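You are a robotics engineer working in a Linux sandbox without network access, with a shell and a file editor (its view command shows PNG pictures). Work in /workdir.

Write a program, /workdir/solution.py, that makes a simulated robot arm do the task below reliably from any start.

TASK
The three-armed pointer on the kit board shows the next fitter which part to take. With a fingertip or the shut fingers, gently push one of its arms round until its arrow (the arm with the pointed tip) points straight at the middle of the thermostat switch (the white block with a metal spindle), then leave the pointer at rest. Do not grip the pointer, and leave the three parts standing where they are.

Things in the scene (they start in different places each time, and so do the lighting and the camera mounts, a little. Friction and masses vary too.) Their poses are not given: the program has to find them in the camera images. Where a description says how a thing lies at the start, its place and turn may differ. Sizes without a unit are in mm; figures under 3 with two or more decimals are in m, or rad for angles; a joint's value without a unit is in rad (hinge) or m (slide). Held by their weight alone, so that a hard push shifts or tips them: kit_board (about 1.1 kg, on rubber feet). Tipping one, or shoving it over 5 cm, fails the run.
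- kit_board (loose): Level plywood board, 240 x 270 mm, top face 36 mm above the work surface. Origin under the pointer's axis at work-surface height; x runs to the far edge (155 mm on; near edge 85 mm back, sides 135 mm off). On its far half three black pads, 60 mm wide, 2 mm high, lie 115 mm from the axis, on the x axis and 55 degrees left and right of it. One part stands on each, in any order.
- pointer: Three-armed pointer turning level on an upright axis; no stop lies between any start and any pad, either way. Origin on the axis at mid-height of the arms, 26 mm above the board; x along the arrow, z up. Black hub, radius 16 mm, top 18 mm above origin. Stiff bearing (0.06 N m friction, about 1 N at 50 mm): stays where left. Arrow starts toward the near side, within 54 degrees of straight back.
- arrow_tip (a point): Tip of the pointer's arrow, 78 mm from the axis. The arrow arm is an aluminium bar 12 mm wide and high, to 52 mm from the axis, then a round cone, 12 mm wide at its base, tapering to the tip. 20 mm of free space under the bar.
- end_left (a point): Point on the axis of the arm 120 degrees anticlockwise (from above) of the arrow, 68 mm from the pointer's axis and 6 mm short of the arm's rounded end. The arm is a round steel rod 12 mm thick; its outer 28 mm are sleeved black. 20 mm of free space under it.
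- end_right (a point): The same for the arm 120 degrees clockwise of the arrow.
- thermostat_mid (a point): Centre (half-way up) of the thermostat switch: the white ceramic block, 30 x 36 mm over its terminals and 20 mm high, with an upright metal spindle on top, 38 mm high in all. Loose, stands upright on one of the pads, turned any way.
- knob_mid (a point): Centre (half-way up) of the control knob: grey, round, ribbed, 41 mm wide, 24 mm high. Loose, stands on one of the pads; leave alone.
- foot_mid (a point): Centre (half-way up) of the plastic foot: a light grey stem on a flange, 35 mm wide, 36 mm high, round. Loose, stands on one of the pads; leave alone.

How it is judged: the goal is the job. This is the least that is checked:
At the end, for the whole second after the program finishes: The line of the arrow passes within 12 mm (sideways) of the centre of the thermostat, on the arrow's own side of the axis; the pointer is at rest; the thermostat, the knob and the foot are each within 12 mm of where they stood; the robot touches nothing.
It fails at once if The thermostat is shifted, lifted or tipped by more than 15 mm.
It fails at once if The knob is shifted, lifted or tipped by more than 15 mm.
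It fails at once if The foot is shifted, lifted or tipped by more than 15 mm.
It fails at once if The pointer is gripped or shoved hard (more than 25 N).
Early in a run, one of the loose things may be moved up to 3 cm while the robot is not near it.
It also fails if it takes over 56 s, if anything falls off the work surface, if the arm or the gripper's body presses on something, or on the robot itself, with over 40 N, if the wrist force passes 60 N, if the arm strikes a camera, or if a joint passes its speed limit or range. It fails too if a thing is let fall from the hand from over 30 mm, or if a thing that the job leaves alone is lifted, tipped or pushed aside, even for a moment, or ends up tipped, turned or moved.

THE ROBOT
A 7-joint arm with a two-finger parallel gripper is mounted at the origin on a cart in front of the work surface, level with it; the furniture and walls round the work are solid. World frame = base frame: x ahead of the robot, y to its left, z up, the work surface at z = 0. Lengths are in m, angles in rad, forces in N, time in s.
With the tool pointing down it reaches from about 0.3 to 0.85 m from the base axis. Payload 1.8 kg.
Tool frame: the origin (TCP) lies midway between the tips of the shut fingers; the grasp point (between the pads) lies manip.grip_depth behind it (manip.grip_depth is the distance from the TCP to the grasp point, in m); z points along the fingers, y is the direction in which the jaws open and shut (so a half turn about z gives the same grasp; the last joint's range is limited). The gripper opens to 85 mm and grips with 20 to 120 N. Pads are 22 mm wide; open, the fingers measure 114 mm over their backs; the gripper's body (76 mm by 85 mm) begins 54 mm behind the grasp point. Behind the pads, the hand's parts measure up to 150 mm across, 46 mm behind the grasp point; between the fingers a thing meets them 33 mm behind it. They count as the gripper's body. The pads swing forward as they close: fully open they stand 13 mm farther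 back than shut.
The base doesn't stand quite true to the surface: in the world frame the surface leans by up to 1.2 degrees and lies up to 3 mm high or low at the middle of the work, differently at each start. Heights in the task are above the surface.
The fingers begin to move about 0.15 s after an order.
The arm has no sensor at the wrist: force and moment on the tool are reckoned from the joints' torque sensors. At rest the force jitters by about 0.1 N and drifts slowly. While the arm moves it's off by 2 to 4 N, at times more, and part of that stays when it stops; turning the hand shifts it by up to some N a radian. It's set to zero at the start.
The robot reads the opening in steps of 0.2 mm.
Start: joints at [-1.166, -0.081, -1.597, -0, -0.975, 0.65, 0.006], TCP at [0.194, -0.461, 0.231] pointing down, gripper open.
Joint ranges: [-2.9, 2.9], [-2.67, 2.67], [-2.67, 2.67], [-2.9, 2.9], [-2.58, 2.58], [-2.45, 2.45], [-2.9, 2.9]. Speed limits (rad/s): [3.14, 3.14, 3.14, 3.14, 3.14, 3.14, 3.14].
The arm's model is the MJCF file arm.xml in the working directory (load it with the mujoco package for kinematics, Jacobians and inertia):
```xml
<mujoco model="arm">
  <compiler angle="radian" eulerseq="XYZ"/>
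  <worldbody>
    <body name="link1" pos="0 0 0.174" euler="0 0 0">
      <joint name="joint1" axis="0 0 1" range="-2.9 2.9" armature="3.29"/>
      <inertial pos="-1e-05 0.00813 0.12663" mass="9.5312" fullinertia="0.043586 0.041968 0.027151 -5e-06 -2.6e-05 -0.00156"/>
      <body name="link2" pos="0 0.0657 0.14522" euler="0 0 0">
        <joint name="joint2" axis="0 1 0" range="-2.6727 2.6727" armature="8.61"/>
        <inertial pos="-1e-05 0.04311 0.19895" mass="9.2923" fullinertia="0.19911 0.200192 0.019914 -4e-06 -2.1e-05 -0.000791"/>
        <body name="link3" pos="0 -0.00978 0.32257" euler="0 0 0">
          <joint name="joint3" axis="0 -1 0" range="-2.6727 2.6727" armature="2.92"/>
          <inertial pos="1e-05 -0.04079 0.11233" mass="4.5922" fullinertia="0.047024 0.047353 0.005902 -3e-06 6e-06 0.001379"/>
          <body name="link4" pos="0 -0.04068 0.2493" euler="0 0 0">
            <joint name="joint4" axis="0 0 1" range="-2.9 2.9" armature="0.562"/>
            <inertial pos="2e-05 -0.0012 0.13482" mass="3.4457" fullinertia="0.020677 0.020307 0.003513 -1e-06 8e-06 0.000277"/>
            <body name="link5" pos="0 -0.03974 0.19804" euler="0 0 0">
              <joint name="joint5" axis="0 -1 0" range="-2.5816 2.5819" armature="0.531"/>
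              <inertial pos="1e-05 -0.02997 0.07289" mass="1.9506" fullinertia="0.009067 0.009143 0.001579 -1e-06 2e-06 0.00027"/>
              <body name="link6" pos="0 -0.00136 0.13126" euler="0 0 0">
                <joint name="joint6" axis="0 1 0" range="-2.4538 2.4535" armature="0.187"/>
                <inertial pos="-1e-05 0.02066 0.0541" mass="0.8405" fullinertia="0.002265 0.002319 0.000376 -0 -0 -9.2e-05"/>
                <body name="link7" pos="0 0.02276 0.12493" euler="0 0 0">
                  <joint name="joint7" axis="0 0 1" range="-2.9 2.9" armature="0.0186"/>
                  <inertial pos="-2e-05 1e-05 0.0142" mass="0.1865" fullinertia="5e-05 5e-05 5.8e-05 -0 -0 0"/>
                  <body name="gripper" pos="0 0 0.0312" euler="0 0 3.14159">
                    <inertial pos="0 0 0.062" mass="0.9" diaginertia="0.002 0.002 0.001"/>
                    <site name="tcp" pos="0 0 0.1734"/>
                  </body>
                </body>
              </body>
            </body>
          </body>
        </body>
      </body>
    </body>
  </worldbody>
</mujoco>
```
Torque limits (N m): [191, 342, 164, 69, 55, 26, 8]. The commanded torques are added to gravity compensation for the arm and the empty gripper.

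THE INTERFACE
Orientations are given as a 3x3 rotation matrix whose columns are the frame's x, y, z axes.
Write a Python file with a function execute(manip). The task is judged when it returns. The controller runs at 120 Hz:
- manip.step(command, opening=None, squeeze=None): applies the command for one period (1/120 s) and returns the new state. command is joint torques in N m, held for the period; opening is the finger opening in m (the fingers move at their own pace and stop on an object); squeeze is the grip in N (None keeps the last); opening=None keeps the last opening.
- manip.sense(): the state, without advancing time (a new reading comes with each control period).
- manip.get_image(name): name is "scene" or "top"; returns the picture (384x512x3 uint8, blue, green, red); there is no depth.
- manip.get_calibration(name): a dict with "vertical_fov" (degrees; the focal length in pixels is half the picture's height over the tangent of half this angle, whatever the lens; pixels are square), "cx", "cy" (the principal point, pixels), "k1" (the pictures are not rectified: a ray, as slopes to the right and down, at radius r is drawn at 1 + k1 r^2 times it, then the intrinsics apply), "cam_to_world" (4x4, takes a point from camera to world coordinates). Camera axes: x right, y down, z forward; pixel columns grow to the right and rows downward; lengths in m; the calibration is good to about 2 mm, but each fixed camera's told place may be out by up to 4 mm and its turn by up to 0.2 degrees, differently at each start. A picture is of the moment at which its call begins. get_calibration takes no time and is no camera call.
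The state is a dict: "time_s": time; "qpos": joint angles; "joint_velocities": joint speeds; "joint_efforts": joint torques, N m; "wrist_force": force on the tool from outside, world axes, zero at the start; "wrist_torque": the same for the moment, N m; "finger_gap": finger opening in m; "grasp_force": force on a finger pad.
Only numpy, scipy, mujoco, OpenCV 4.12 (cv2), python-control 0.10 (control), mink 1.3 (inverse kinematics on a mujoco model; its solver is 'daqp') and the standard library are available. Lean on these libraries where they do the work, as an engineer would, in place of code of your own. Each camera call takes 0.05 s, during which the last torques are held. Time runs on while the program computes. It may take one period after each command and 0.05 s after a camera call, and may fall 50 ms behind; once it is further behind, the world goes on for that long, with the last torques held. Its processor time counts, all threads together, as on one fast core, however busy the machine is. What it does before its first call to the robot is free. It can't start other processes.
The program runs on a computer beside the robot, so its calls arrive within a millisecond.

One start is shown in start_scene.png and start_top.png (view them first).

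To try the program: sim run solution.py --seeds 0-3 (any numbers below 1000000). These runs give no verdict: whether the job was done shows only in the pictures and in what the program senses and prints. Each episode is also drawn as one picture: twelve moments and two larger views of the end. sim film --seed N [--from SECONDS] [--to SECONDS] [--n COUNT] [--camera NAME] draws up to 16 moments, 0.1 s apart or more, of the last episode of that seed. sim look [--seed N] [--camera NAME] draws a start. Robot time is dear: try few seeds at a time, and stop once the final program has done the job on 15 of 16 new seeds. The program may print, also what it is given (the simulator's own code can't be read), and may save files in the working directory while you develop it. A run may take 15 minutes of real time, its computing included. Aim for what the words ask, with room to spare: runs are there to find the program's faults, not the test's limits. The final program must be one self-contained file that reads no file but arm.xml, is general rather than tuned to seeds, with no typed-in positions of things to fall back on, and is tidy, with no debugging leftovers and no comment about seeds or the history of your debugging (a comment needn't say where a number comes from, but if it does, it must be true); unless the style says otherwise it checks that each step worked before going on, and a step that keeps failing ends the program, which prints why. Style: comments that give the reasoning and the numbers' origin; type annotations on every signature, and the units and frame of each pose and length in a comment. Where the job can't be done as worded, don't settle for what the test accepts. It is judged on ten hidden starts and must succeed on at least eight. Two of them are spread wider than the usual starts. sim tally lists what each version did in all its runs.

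View /workdir/start_scene.png

View /workdir/start_top.png

```bash
cd /workdir; ls -la; cat arm.xml | head -5; sim --help; nproc; python -V
```

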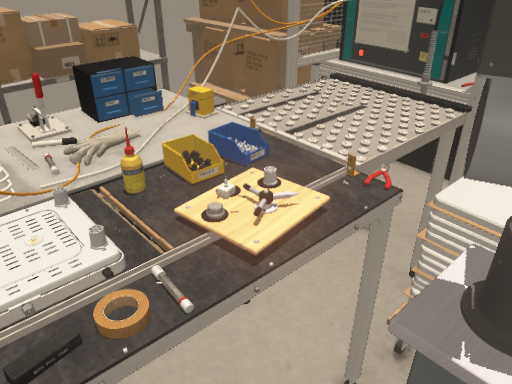

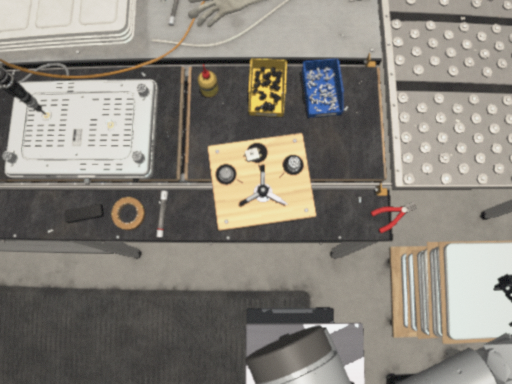

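```text
total 592
drwxr-xr-x  3 agent agent   4096 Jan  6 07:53 .
drwxr-xr-x 23 root  root    4096 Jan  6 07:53 ..
-rw-r--r--  1 agent agent   2429 Jan  1  1970 arm.xml
drwxr-xr-x  2 agent agent   4096 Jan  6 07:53 pics
-rw-r--r--  1 agent agent 287849 Jan  1  1970 start_scene.png
-rw-r--r--  1 agent agent 298152 Jan  1  1970 start_top.png
<mujoco model="arm">
  <compiler angle="radian" eulerseq="XYZ"/>
  <worldbody>
    <body name="link1" pos="0 0 0.174" euler="0 0 0">
      <joint name="joint1" axis="0 0 1" range="-2.9 2.9" armature="3.29"/>
usage: sim [-h] {run,look,film,tally} ...

positional arguments:
  {run,look,film,tally}

options:
  -h, --help            show this help message and exit
4
Python 3.13.15
```

```bash
cd /workdir; ls pics; sim run --help; sim look --help; sim film --help; python -c "
import cv2
a=cv2.imread('start_top.png');b=cv2.imread('start_scene.png');print(a.shape)
import numpy as np
x=cv2.resize(a[120:240,195:330],None,fx=7,fy=7,interpolation=cv2.INTER_CUBIC)
y=cv2.resize(b[150:260,170:340],None,fx=7,fy=7,interpolation=cv2.INTER_CUBIC)
cv2.imwrite('/tmp/a.png',x);cv2.imwrite('/tmp/b.png',y)"
```

View /tmp/a.png

View /tmp/b.png

```text
usage: sim run [-h] [--seeds SEEDS] [--film] program

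positional arguments:
  program

options:
  -h, --help     show this help message and exit
  --seeds SEEDS
  --film
usage: sim look [-h] [--seed SEED] [--camera CAMERA]

options:
  -h, --help       show this help message and exit
  --seed SEED
  --camera CAMERA
usage: sim film [-h] [--seed SEED] [--from START] [--to STOP] [--n N]
                [--camera CAMERA]

options:
  -h, --help       show this help message and exit
  --seed SEED
  --from START
  --to STOP
  --n N
  --camera CAMERA
(384, 512, 3)
```

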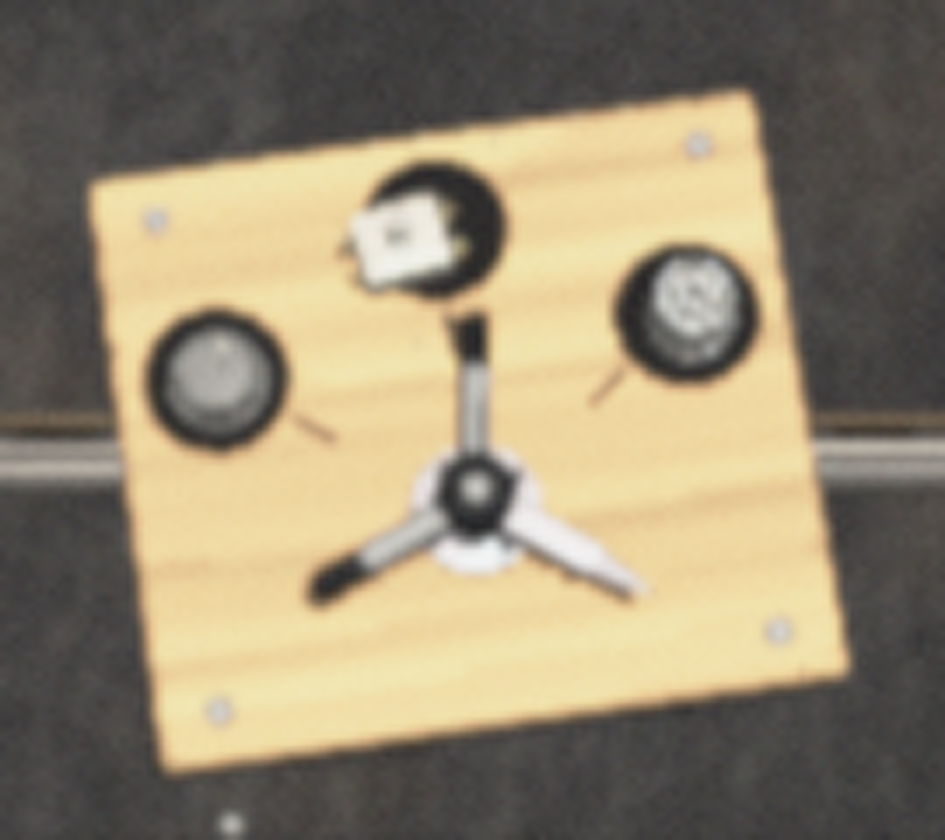

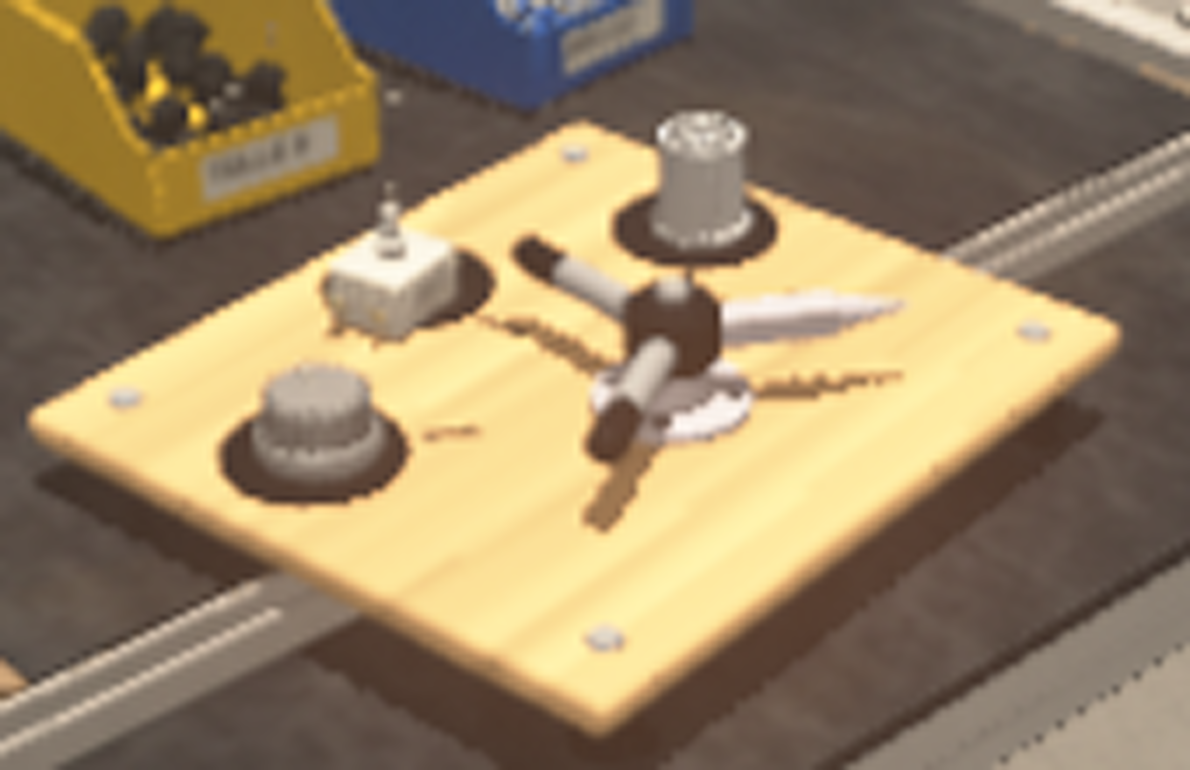

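```bash
cd /workdir; sim look --seed 1; sim look --seed 2 --camera top; ls -la pics; sim tally
```

```text
picture: /workdir/pics/look_1.png
picture: /workdir/pics/look_2.png
total 600
drwxr-xr-x 2 agent agent   4096 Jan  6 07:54 .
drwxr-xr-x 3 agent agent   4096 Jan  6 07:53 ..
-rw-r--r-- 1 agent agent 301816 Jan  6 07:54 look_1.png
-rw-r--r-- 1 agent agent 299020 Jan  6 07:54 look_2.png
no runs yet
```

```bash
cd /workdir; mkdir -p data; for s in $(seq 1 24); do for c in top scene; do sim look --seed $s --camera $c >/dev/null; cp pics/look_$s.png data/look_${c}_$s.png; done; done; python -c "
import cv2,numpy as np
for c in ['top','scene']:
  im=[cv2.imread(f'data/look_{c}_{s}.png') for s in range(1,13)];print(im[0].shape)
  cv2.imwrite(f'/tmp/{c}.png',np.vstack([np.hstack(im[i:i+4]) for i in (0,4,8)]))"; sim tally
```

View /tmp/top.png

View /tmp/scene.png

```text
(384, 512, 3)
(384, 512, 3)
no runs yet
```

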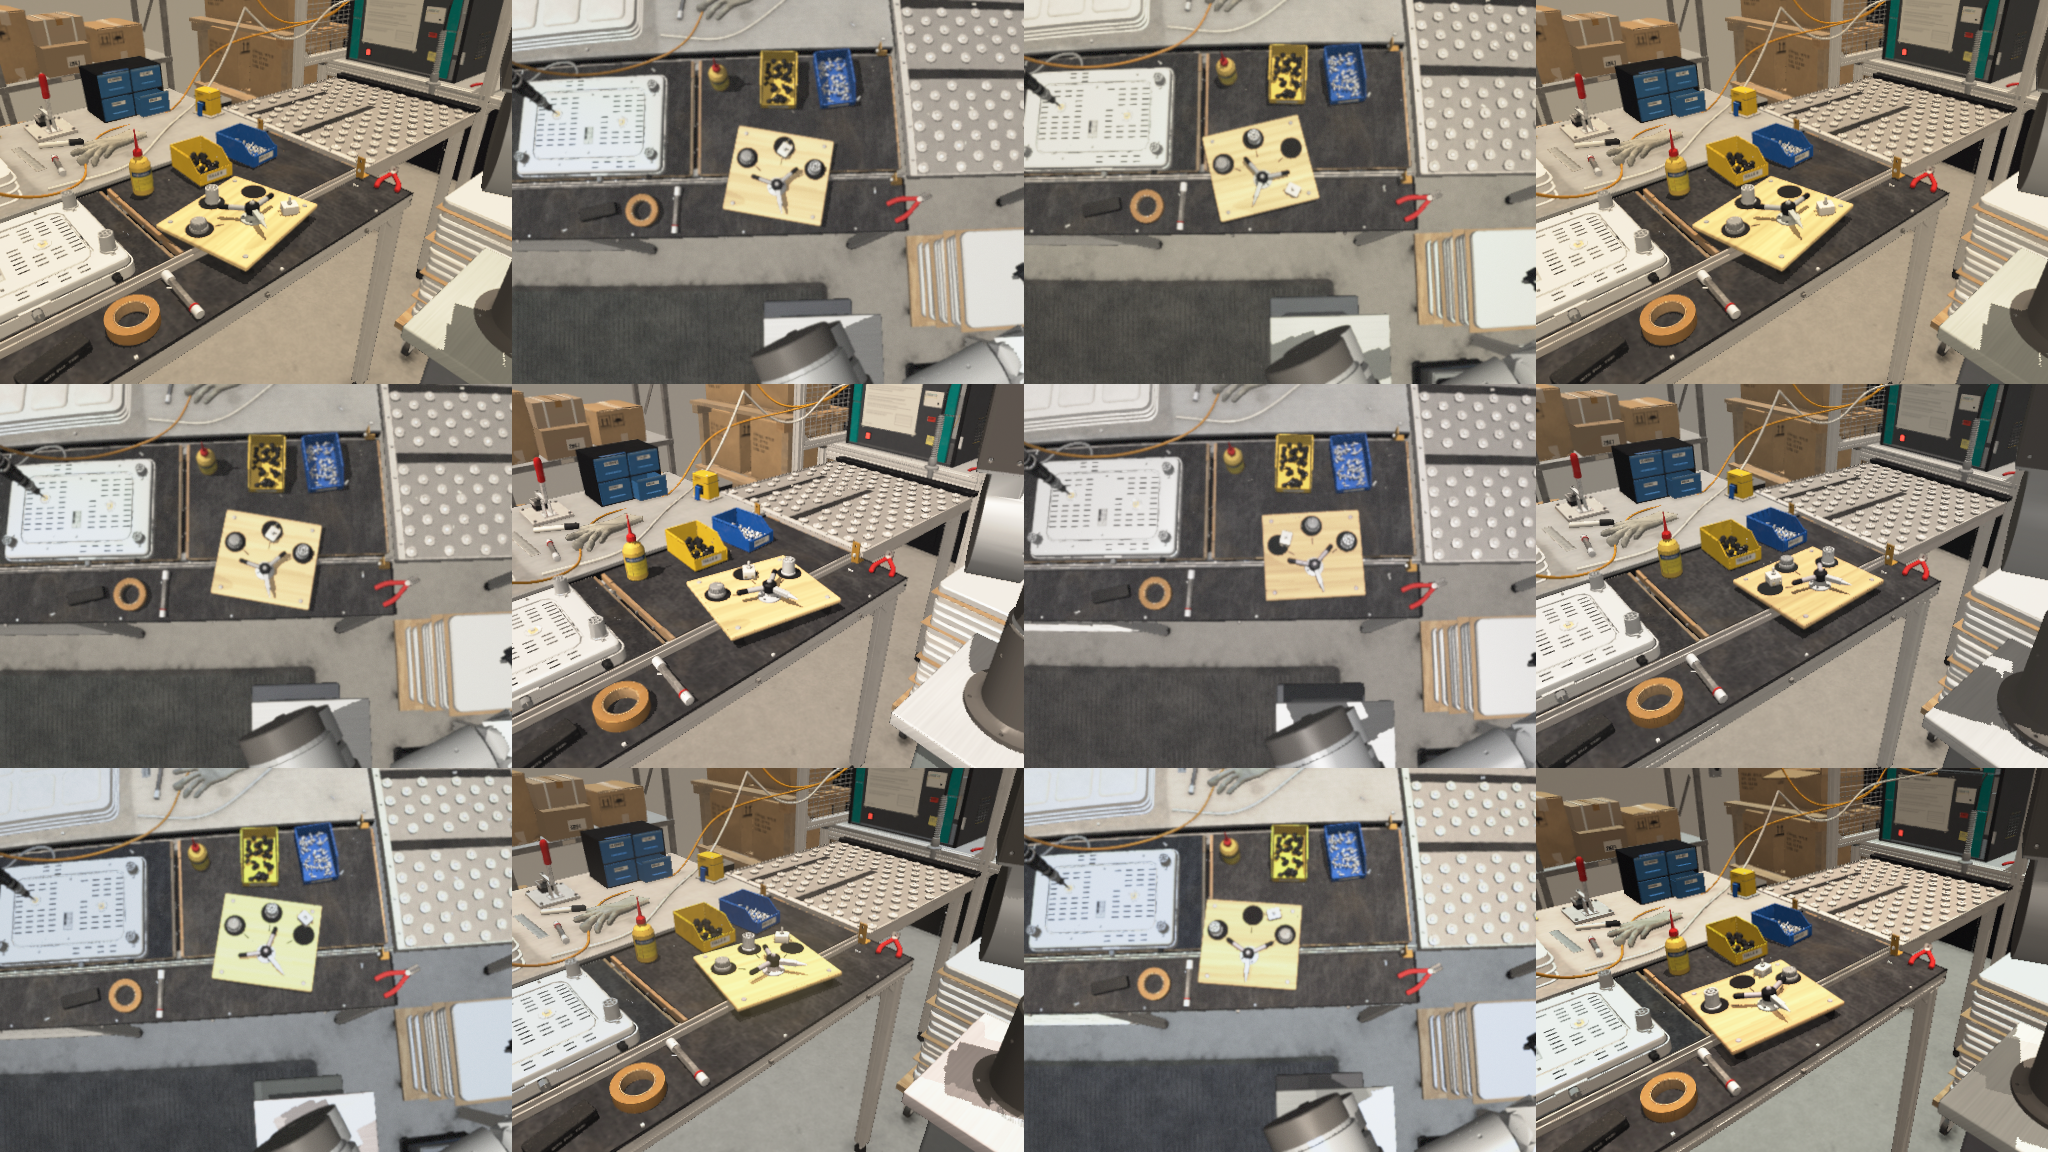

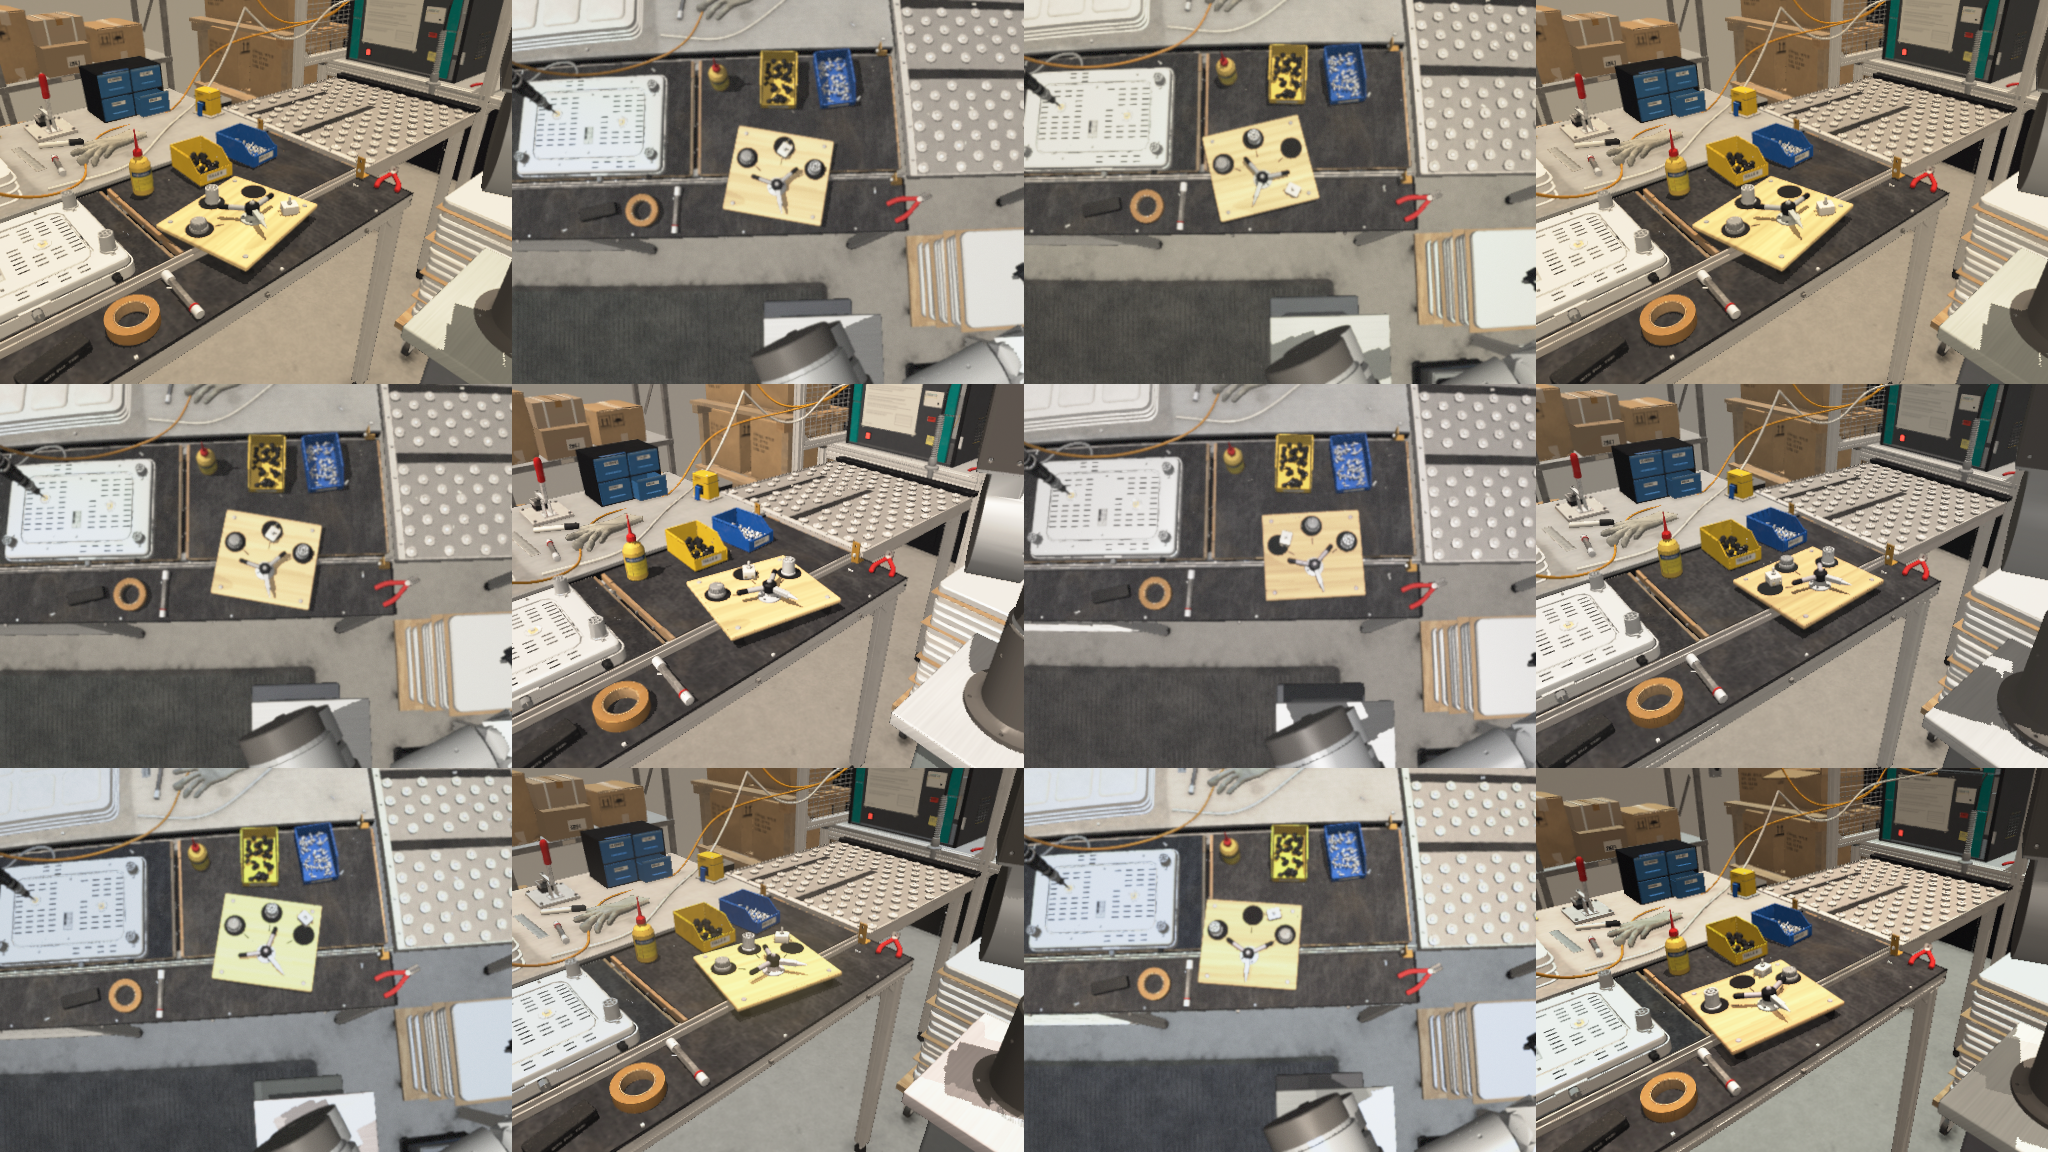

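```bash
cd /workdir; ls pics | wc -l; rm data/*; python -c "
import cv2,numpy as np,shutil
for s in range(1,25):
  shutil.copy(f'pics/look_{2*s+1}.png',f'data/look_top_{s}.png');shutil.copy(f'pics/look_{2*s+2}.png',f'data/look_scene_{s}.png')
im=[cv2.resize(cv2.imread(f'data/look_top_{s}.png')[95:255,175:365],None,fx=1.75,fy=1.75,interpolation=cv2.INTER_CUBIC) for s in range(1,25)]
cv2.imwrite('/tmp/top.png',np.vstack([np.hstack(im[i:i+6]) for i in (0,6,12,18)]))
im=[cv2.resize(cv2.imread(f'data/look_scene_{s}.png')[135:280,150:370],None,fx=1.5,fy=1.5,interpolation=cv2.INTER_CUBIC) for s in range(1,25)]
cv2.imwrite('/tmp/scene.png',np.vstack([np.hstack(im[i:i+6]) for i in (0,6,12,18)]))"
```

View /tmp/top.png

View /tmp/scene.png

```text
50
```

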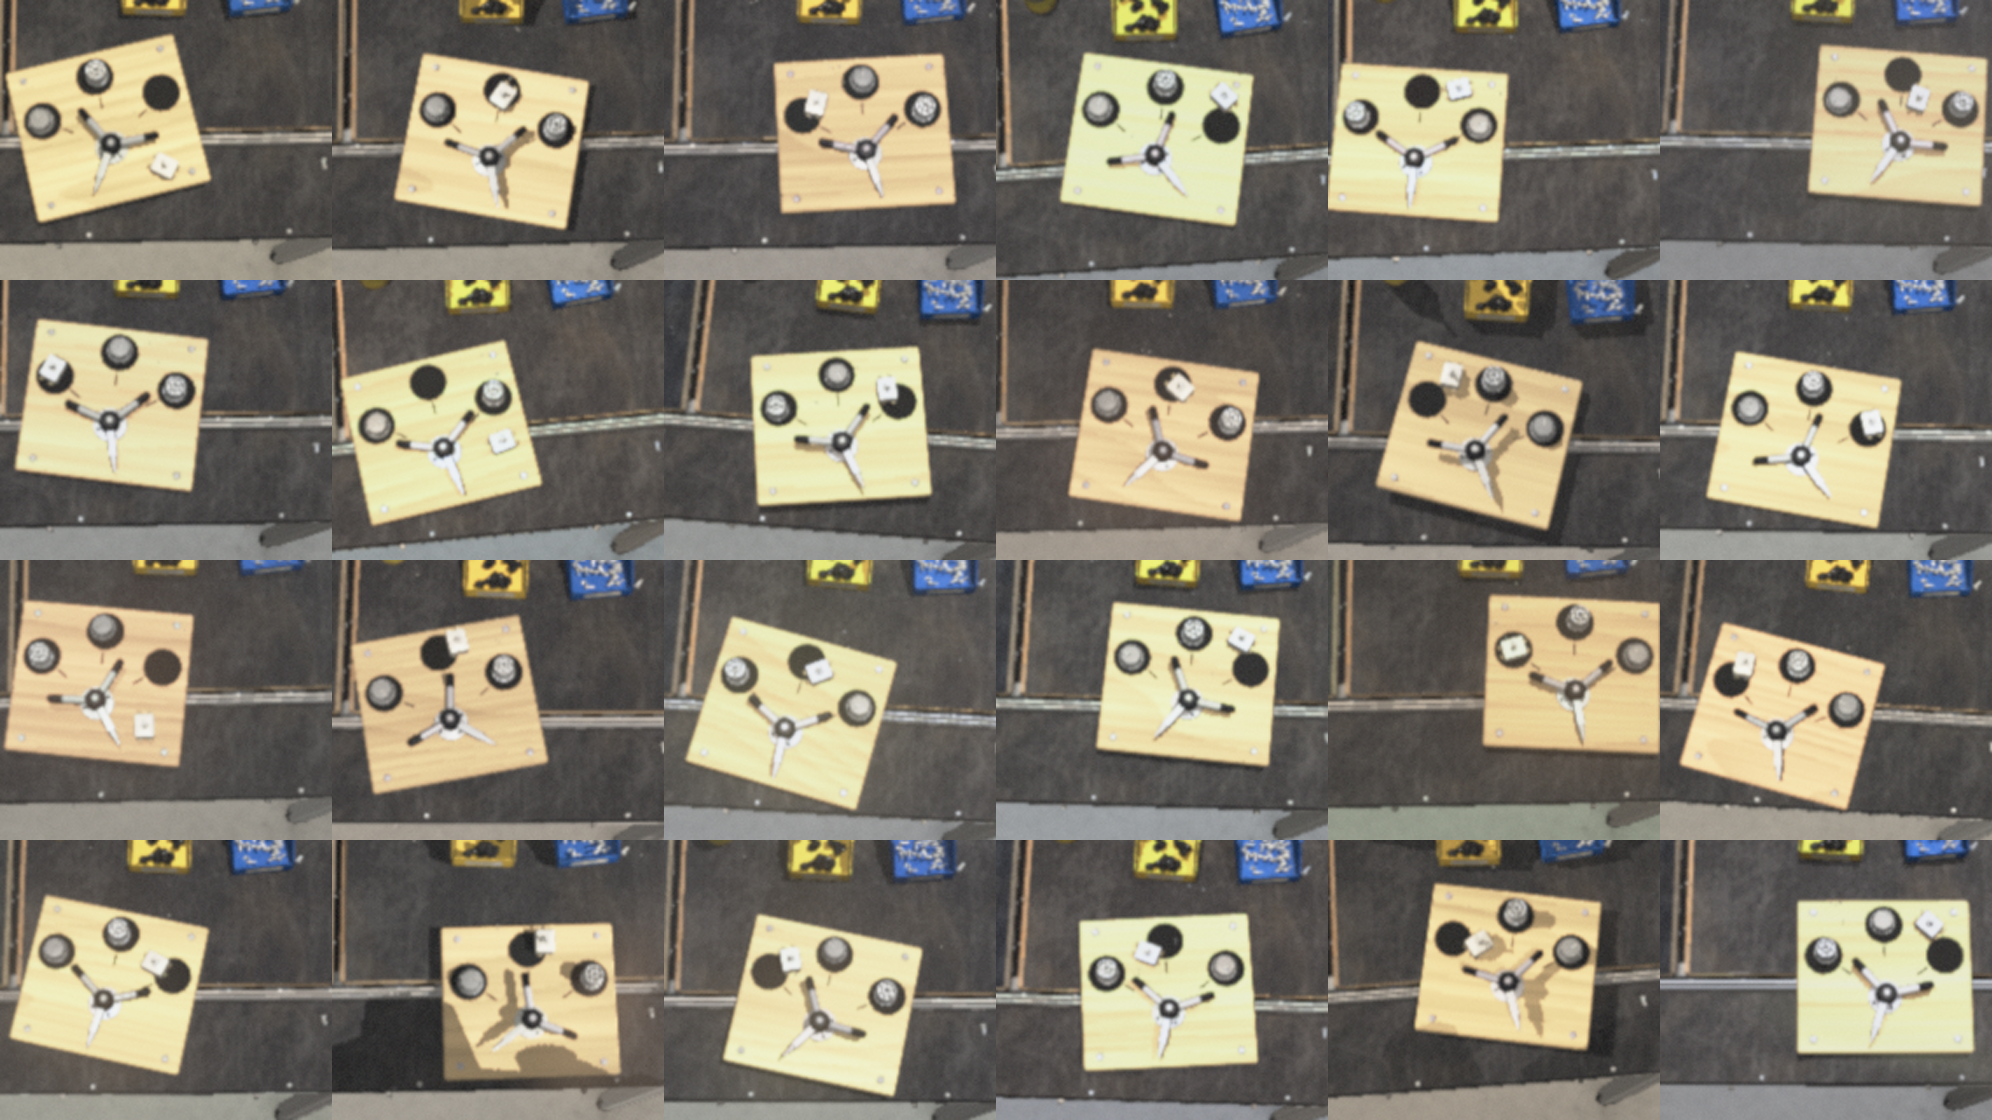

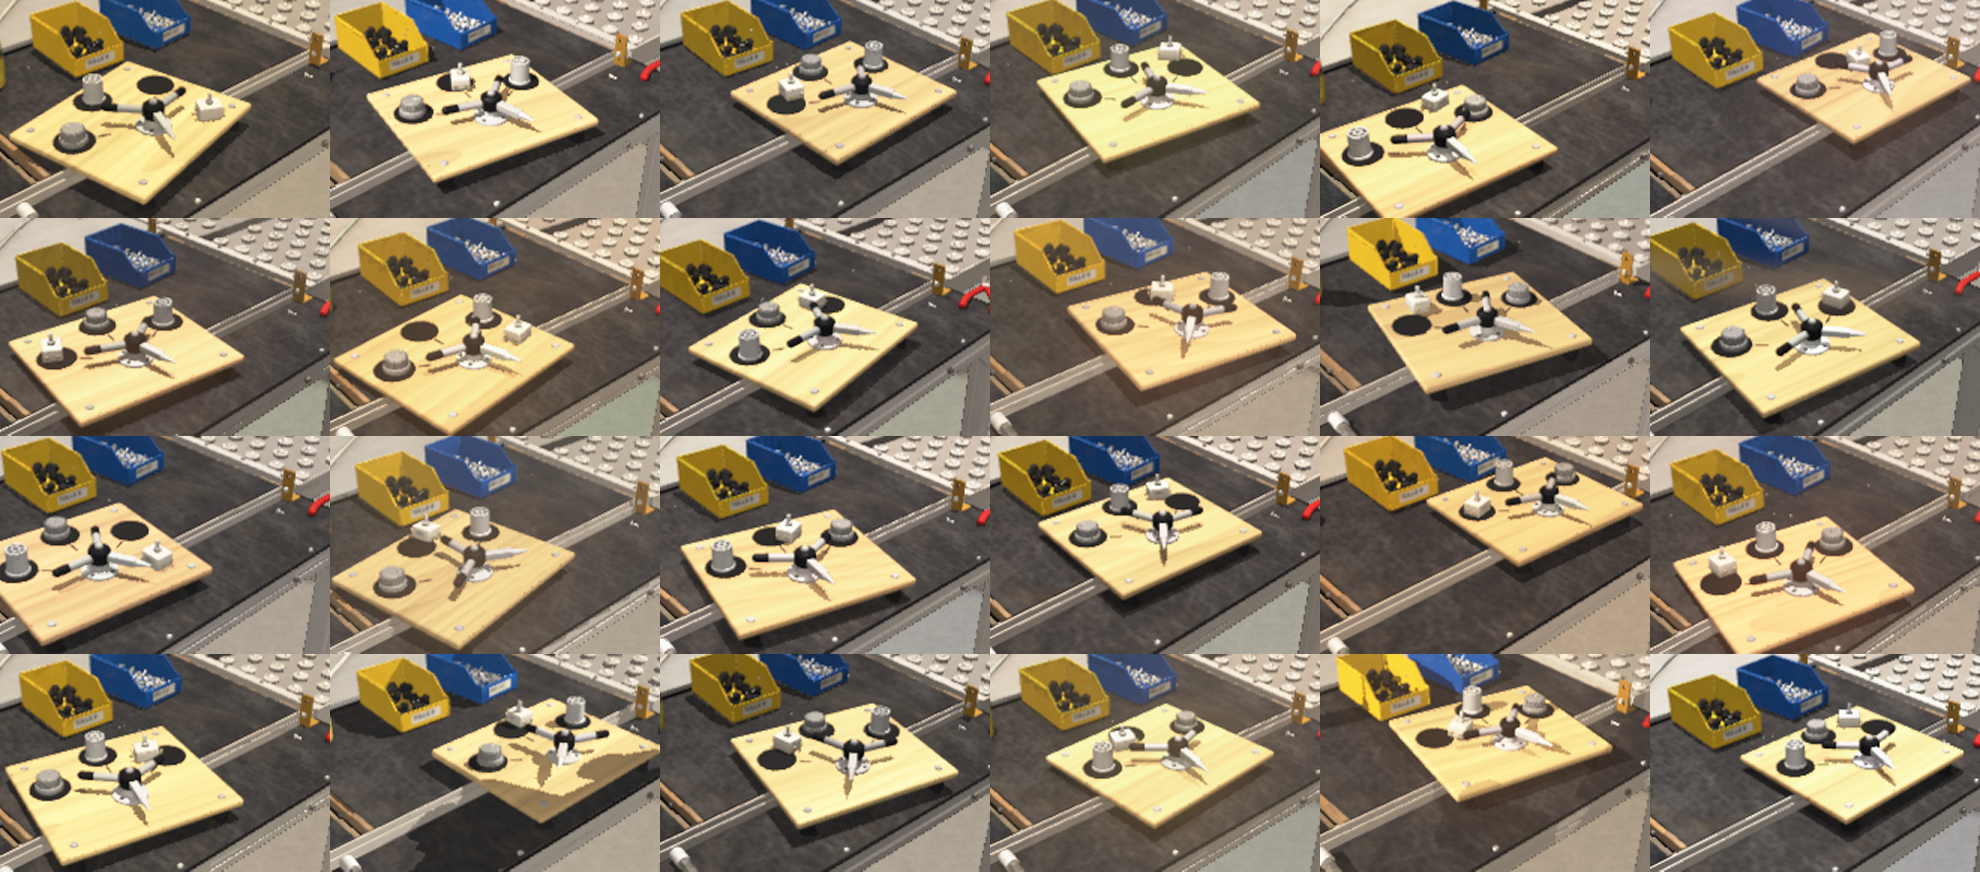

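```bash
cd /workdir; cat > cap.py <<'E'
import numpy as np, pickle, time
def execute(manip):
    d={c:(manip.get_calibration(c),[manip.get_image(c) for _ in range(3)]) for c in('top','scene')}
    print(manip.grip_depth, manip.sense())
    for c in d: print(c,d[c][0])
    pickle.dump(d,open(f'data/cap_{time.time_ns()}.pkl','wb'))
E
sim run cap.py --seeds 5-6; sim run cap.py --seeds 20; ls data/*.pkl
```

```text
seed 5: ran (1.6 s)
  peaks (forces smoothed over 0.04 s; joint_speed as a share of its limit): {'wrist_N': 1.51, 'joint_speed': 0.03}
  printed:
    0.0187 {'time_s': 0.3, 'qpos': array([-1.16568821e+00, -7.61151083e-02, -1.60955499e+00,  1.36210799e-03,
           -9.77173017e-01,  6.50405818e-01,  6.19977469e-03]), 'joint_velocities': array([ 0.0005375 , -0.00040392, -0.00032114,  0.00045247,  0.00041404,
           -0.00042611, -0.00059375]), 'joint_efforts': array([-1.18348213e-01, -3.22613911e+01,  3.72777254e+01, -1.48870057e+00,
            2.02945505e+00,  2.64744579e-01, -3.70577304e-02]), 'wrist_force': array([-0.06314883, -0.81567074,  0.09961219]), 'wrist_torque': array([-0.26803331,  0.09337931, -0.02124227]), 'grasp_force': 0.0, 'finger_gap': 0.08543999999999999}
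    top {'vertical_fov': 41.99202599297276, 'cx': 262.68801291949563, 'cy': 180.958258059441, 'k1': -0.16502860055631163, 'cam_to_world': array([[-0.03556032, -0.97688488,  0.21078755,  0.24079798],
           [-0.99915458,  0.03910688,  0.01267943,  0.09812024],
           [-0.02062959, -0.21015847, -0.97744966,  1.37725838],
           [ 0.        ,  0.        ,  0.        ,  1.        ]])}
    scene {'vertical_fov': 49.123419003147276, 'cx': 258.7516372154781, 'cy': 196.8750550557212, 'k1': -0.05051868961653444, 'cam_to_world': array([[-0.66664966, -0.35475798,  0.65553413, -0.06048875],
           [-0.7449925 ,  0.34516069, -0.57083296,  0.65414172],
           [-0.02375706, -0.86891362, -0.49439329,  0.54185963],
           [ 0.        ,  0.        ,  0.        ,  1.        ]])}
seed 6: ran (1.6 s)
  peaks (forces smoothed over 0.04 s; joint_speed as a share of its limit): {'wrist_N': 1.53, 'joint_speed': 0.03}
  printed:
    0.0187 {'time_s': 0.3, 'qpos': array([-1.16587668e+00, -7.60525193e-02, -1.60955000e+00,  1.28001421e-03,
           -9.77146706e-01,  6.50365789e-01,  6.20031538e-03]), 'joint_velocities': array([ 2.61398689e-04,  2.24285752e-05,  5.22315558e-05, -9.33031370e-05,
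            2.98379708e-05, -3.51324424e-04, -1.90747524e-04]), 'joint_efforts': array([ 2.32312146e-01, -3.25249508e+01,  3.71513692e+01, -1.67351602e+00,
            2.20455512e+00,  7.25308365e-02,  1.06812999e-02]), 'wrist_force': array([ 0.18070949, -0.5243682 ,  0.63991635]), 'wrist_torque': array([-0.03693052, -0.01657682,  0.01735767]), 'grasp_force': 0.0, 'finger_gap': 0.08543999999999999}
    top {'vertical_fov': 41.99202599297276, 'cx': 262.68801291949563, 'cy': 180.958258059441, 'k1': -0.16502860055631163, 'cam_to_world': array([[ 0.02268232, -0.98321588,  0.18103051,  0.26863218],
           [-0.9997293 , -0.02136865,  0.00920389,  0.09777076],
           [-0.00518103, -0.18119027, -0.98343441,  1.38369235],
           [ 0.        ,  0.        ,  0.        ,  1.        ]])}
    scene {'vertical_fov': 49.123419003147276, 'cx': 258.7516372154781, 'cy': 196.8750550557212, 'k1': -0.05051868961653444, 'cam_to_world': array([[-0.688532  , -0.37335547,  0.62171487, -0.0413374 ],
           [-0.72511497,  0.36801007, -0.58204542,  0.66120719],
           [-0.01148749, -0.85157165, -0.52411235,  0.5690969 ],
           [ 0.        ,  0.        ,  0.        ,  1.        ]])}
2 run
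seed 20: ran (1.6 s)
  peaks (forces smoothed over 0.04 s; joint_speed as a share of its limit): {'wrist_N': 1.56, 'joint_speed': 0.03}
  printed:
    0.0187 {'time_s': 0.3, 'qpos': array([-1.16578756e+00, -7.58464681e-02, -1.60954187e+00,  1.36179662e-03,
           -9.77061110e-01,  6.50243154e-01,  6.19885965e-03]), 'joint_velocities': array([ 2.01103728e-04, -4.73110762e-04, -1.31565285e-04,  2.76415287e-04,
           -5.88222460e-04, -1.88242352e-04,  6.02070378e-05]), 'joint_efforts': array([-5.02813680e-02, -3.35962740e+01,  3.70441979e+01, -1.72282902e+00,
            2.17604224e+00,  2.09648198e-02, -6.75283308e-04]), 'wrist_force': array([ 0.16975041, -0.00553914,  1.2437879 ]), 'wrist_torque': array([-0.01011364,  0.04535846, -0.03017666]), 'grasp_force': 0.0, 'finger_gap': 0.08543999999999999}
    top {'vertical_fov': 41.99202599297276, 'cx': 262.68801291949563, 'cy': 180.958258059441, 'k1': -0.16502860055631163, 'cam_to_world': array([[-0.02047062, -0.98004256,  0.19773096,  0.25395407],
           [-0.99932996,  0.01405515, -0.03379466,  0.14557441],
           [ 0.03034107, -0.19829027, -0.97967361,  1.37063585],
           [ 0.        ,  0.        ,  0.        ,  1.        ]])}
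    scene {'vertical_fov': 49.123419003147276, 'cx': 258.7516372154781, 'cy': 196.8750550557212, 'k1': -0.05051868961653444, 'cam_to_world': array([[-0.65943421, -0.35696948,  0.66160359, -0.08307257],
           [-0.75157292,  0.33280102, -0.5695451 ,  0.6503455 ],
           [-0.01687213, -0.87282087, -0.48774897,  0.51722382],
           [ 0.        ,  0.        ,  0.        ,  1.        ]])}
1 run
data/cap_1799222211888506248.pkl
data/cap_1799222211971037907.pkl
data/cap_1799222214744194310.pkl
```

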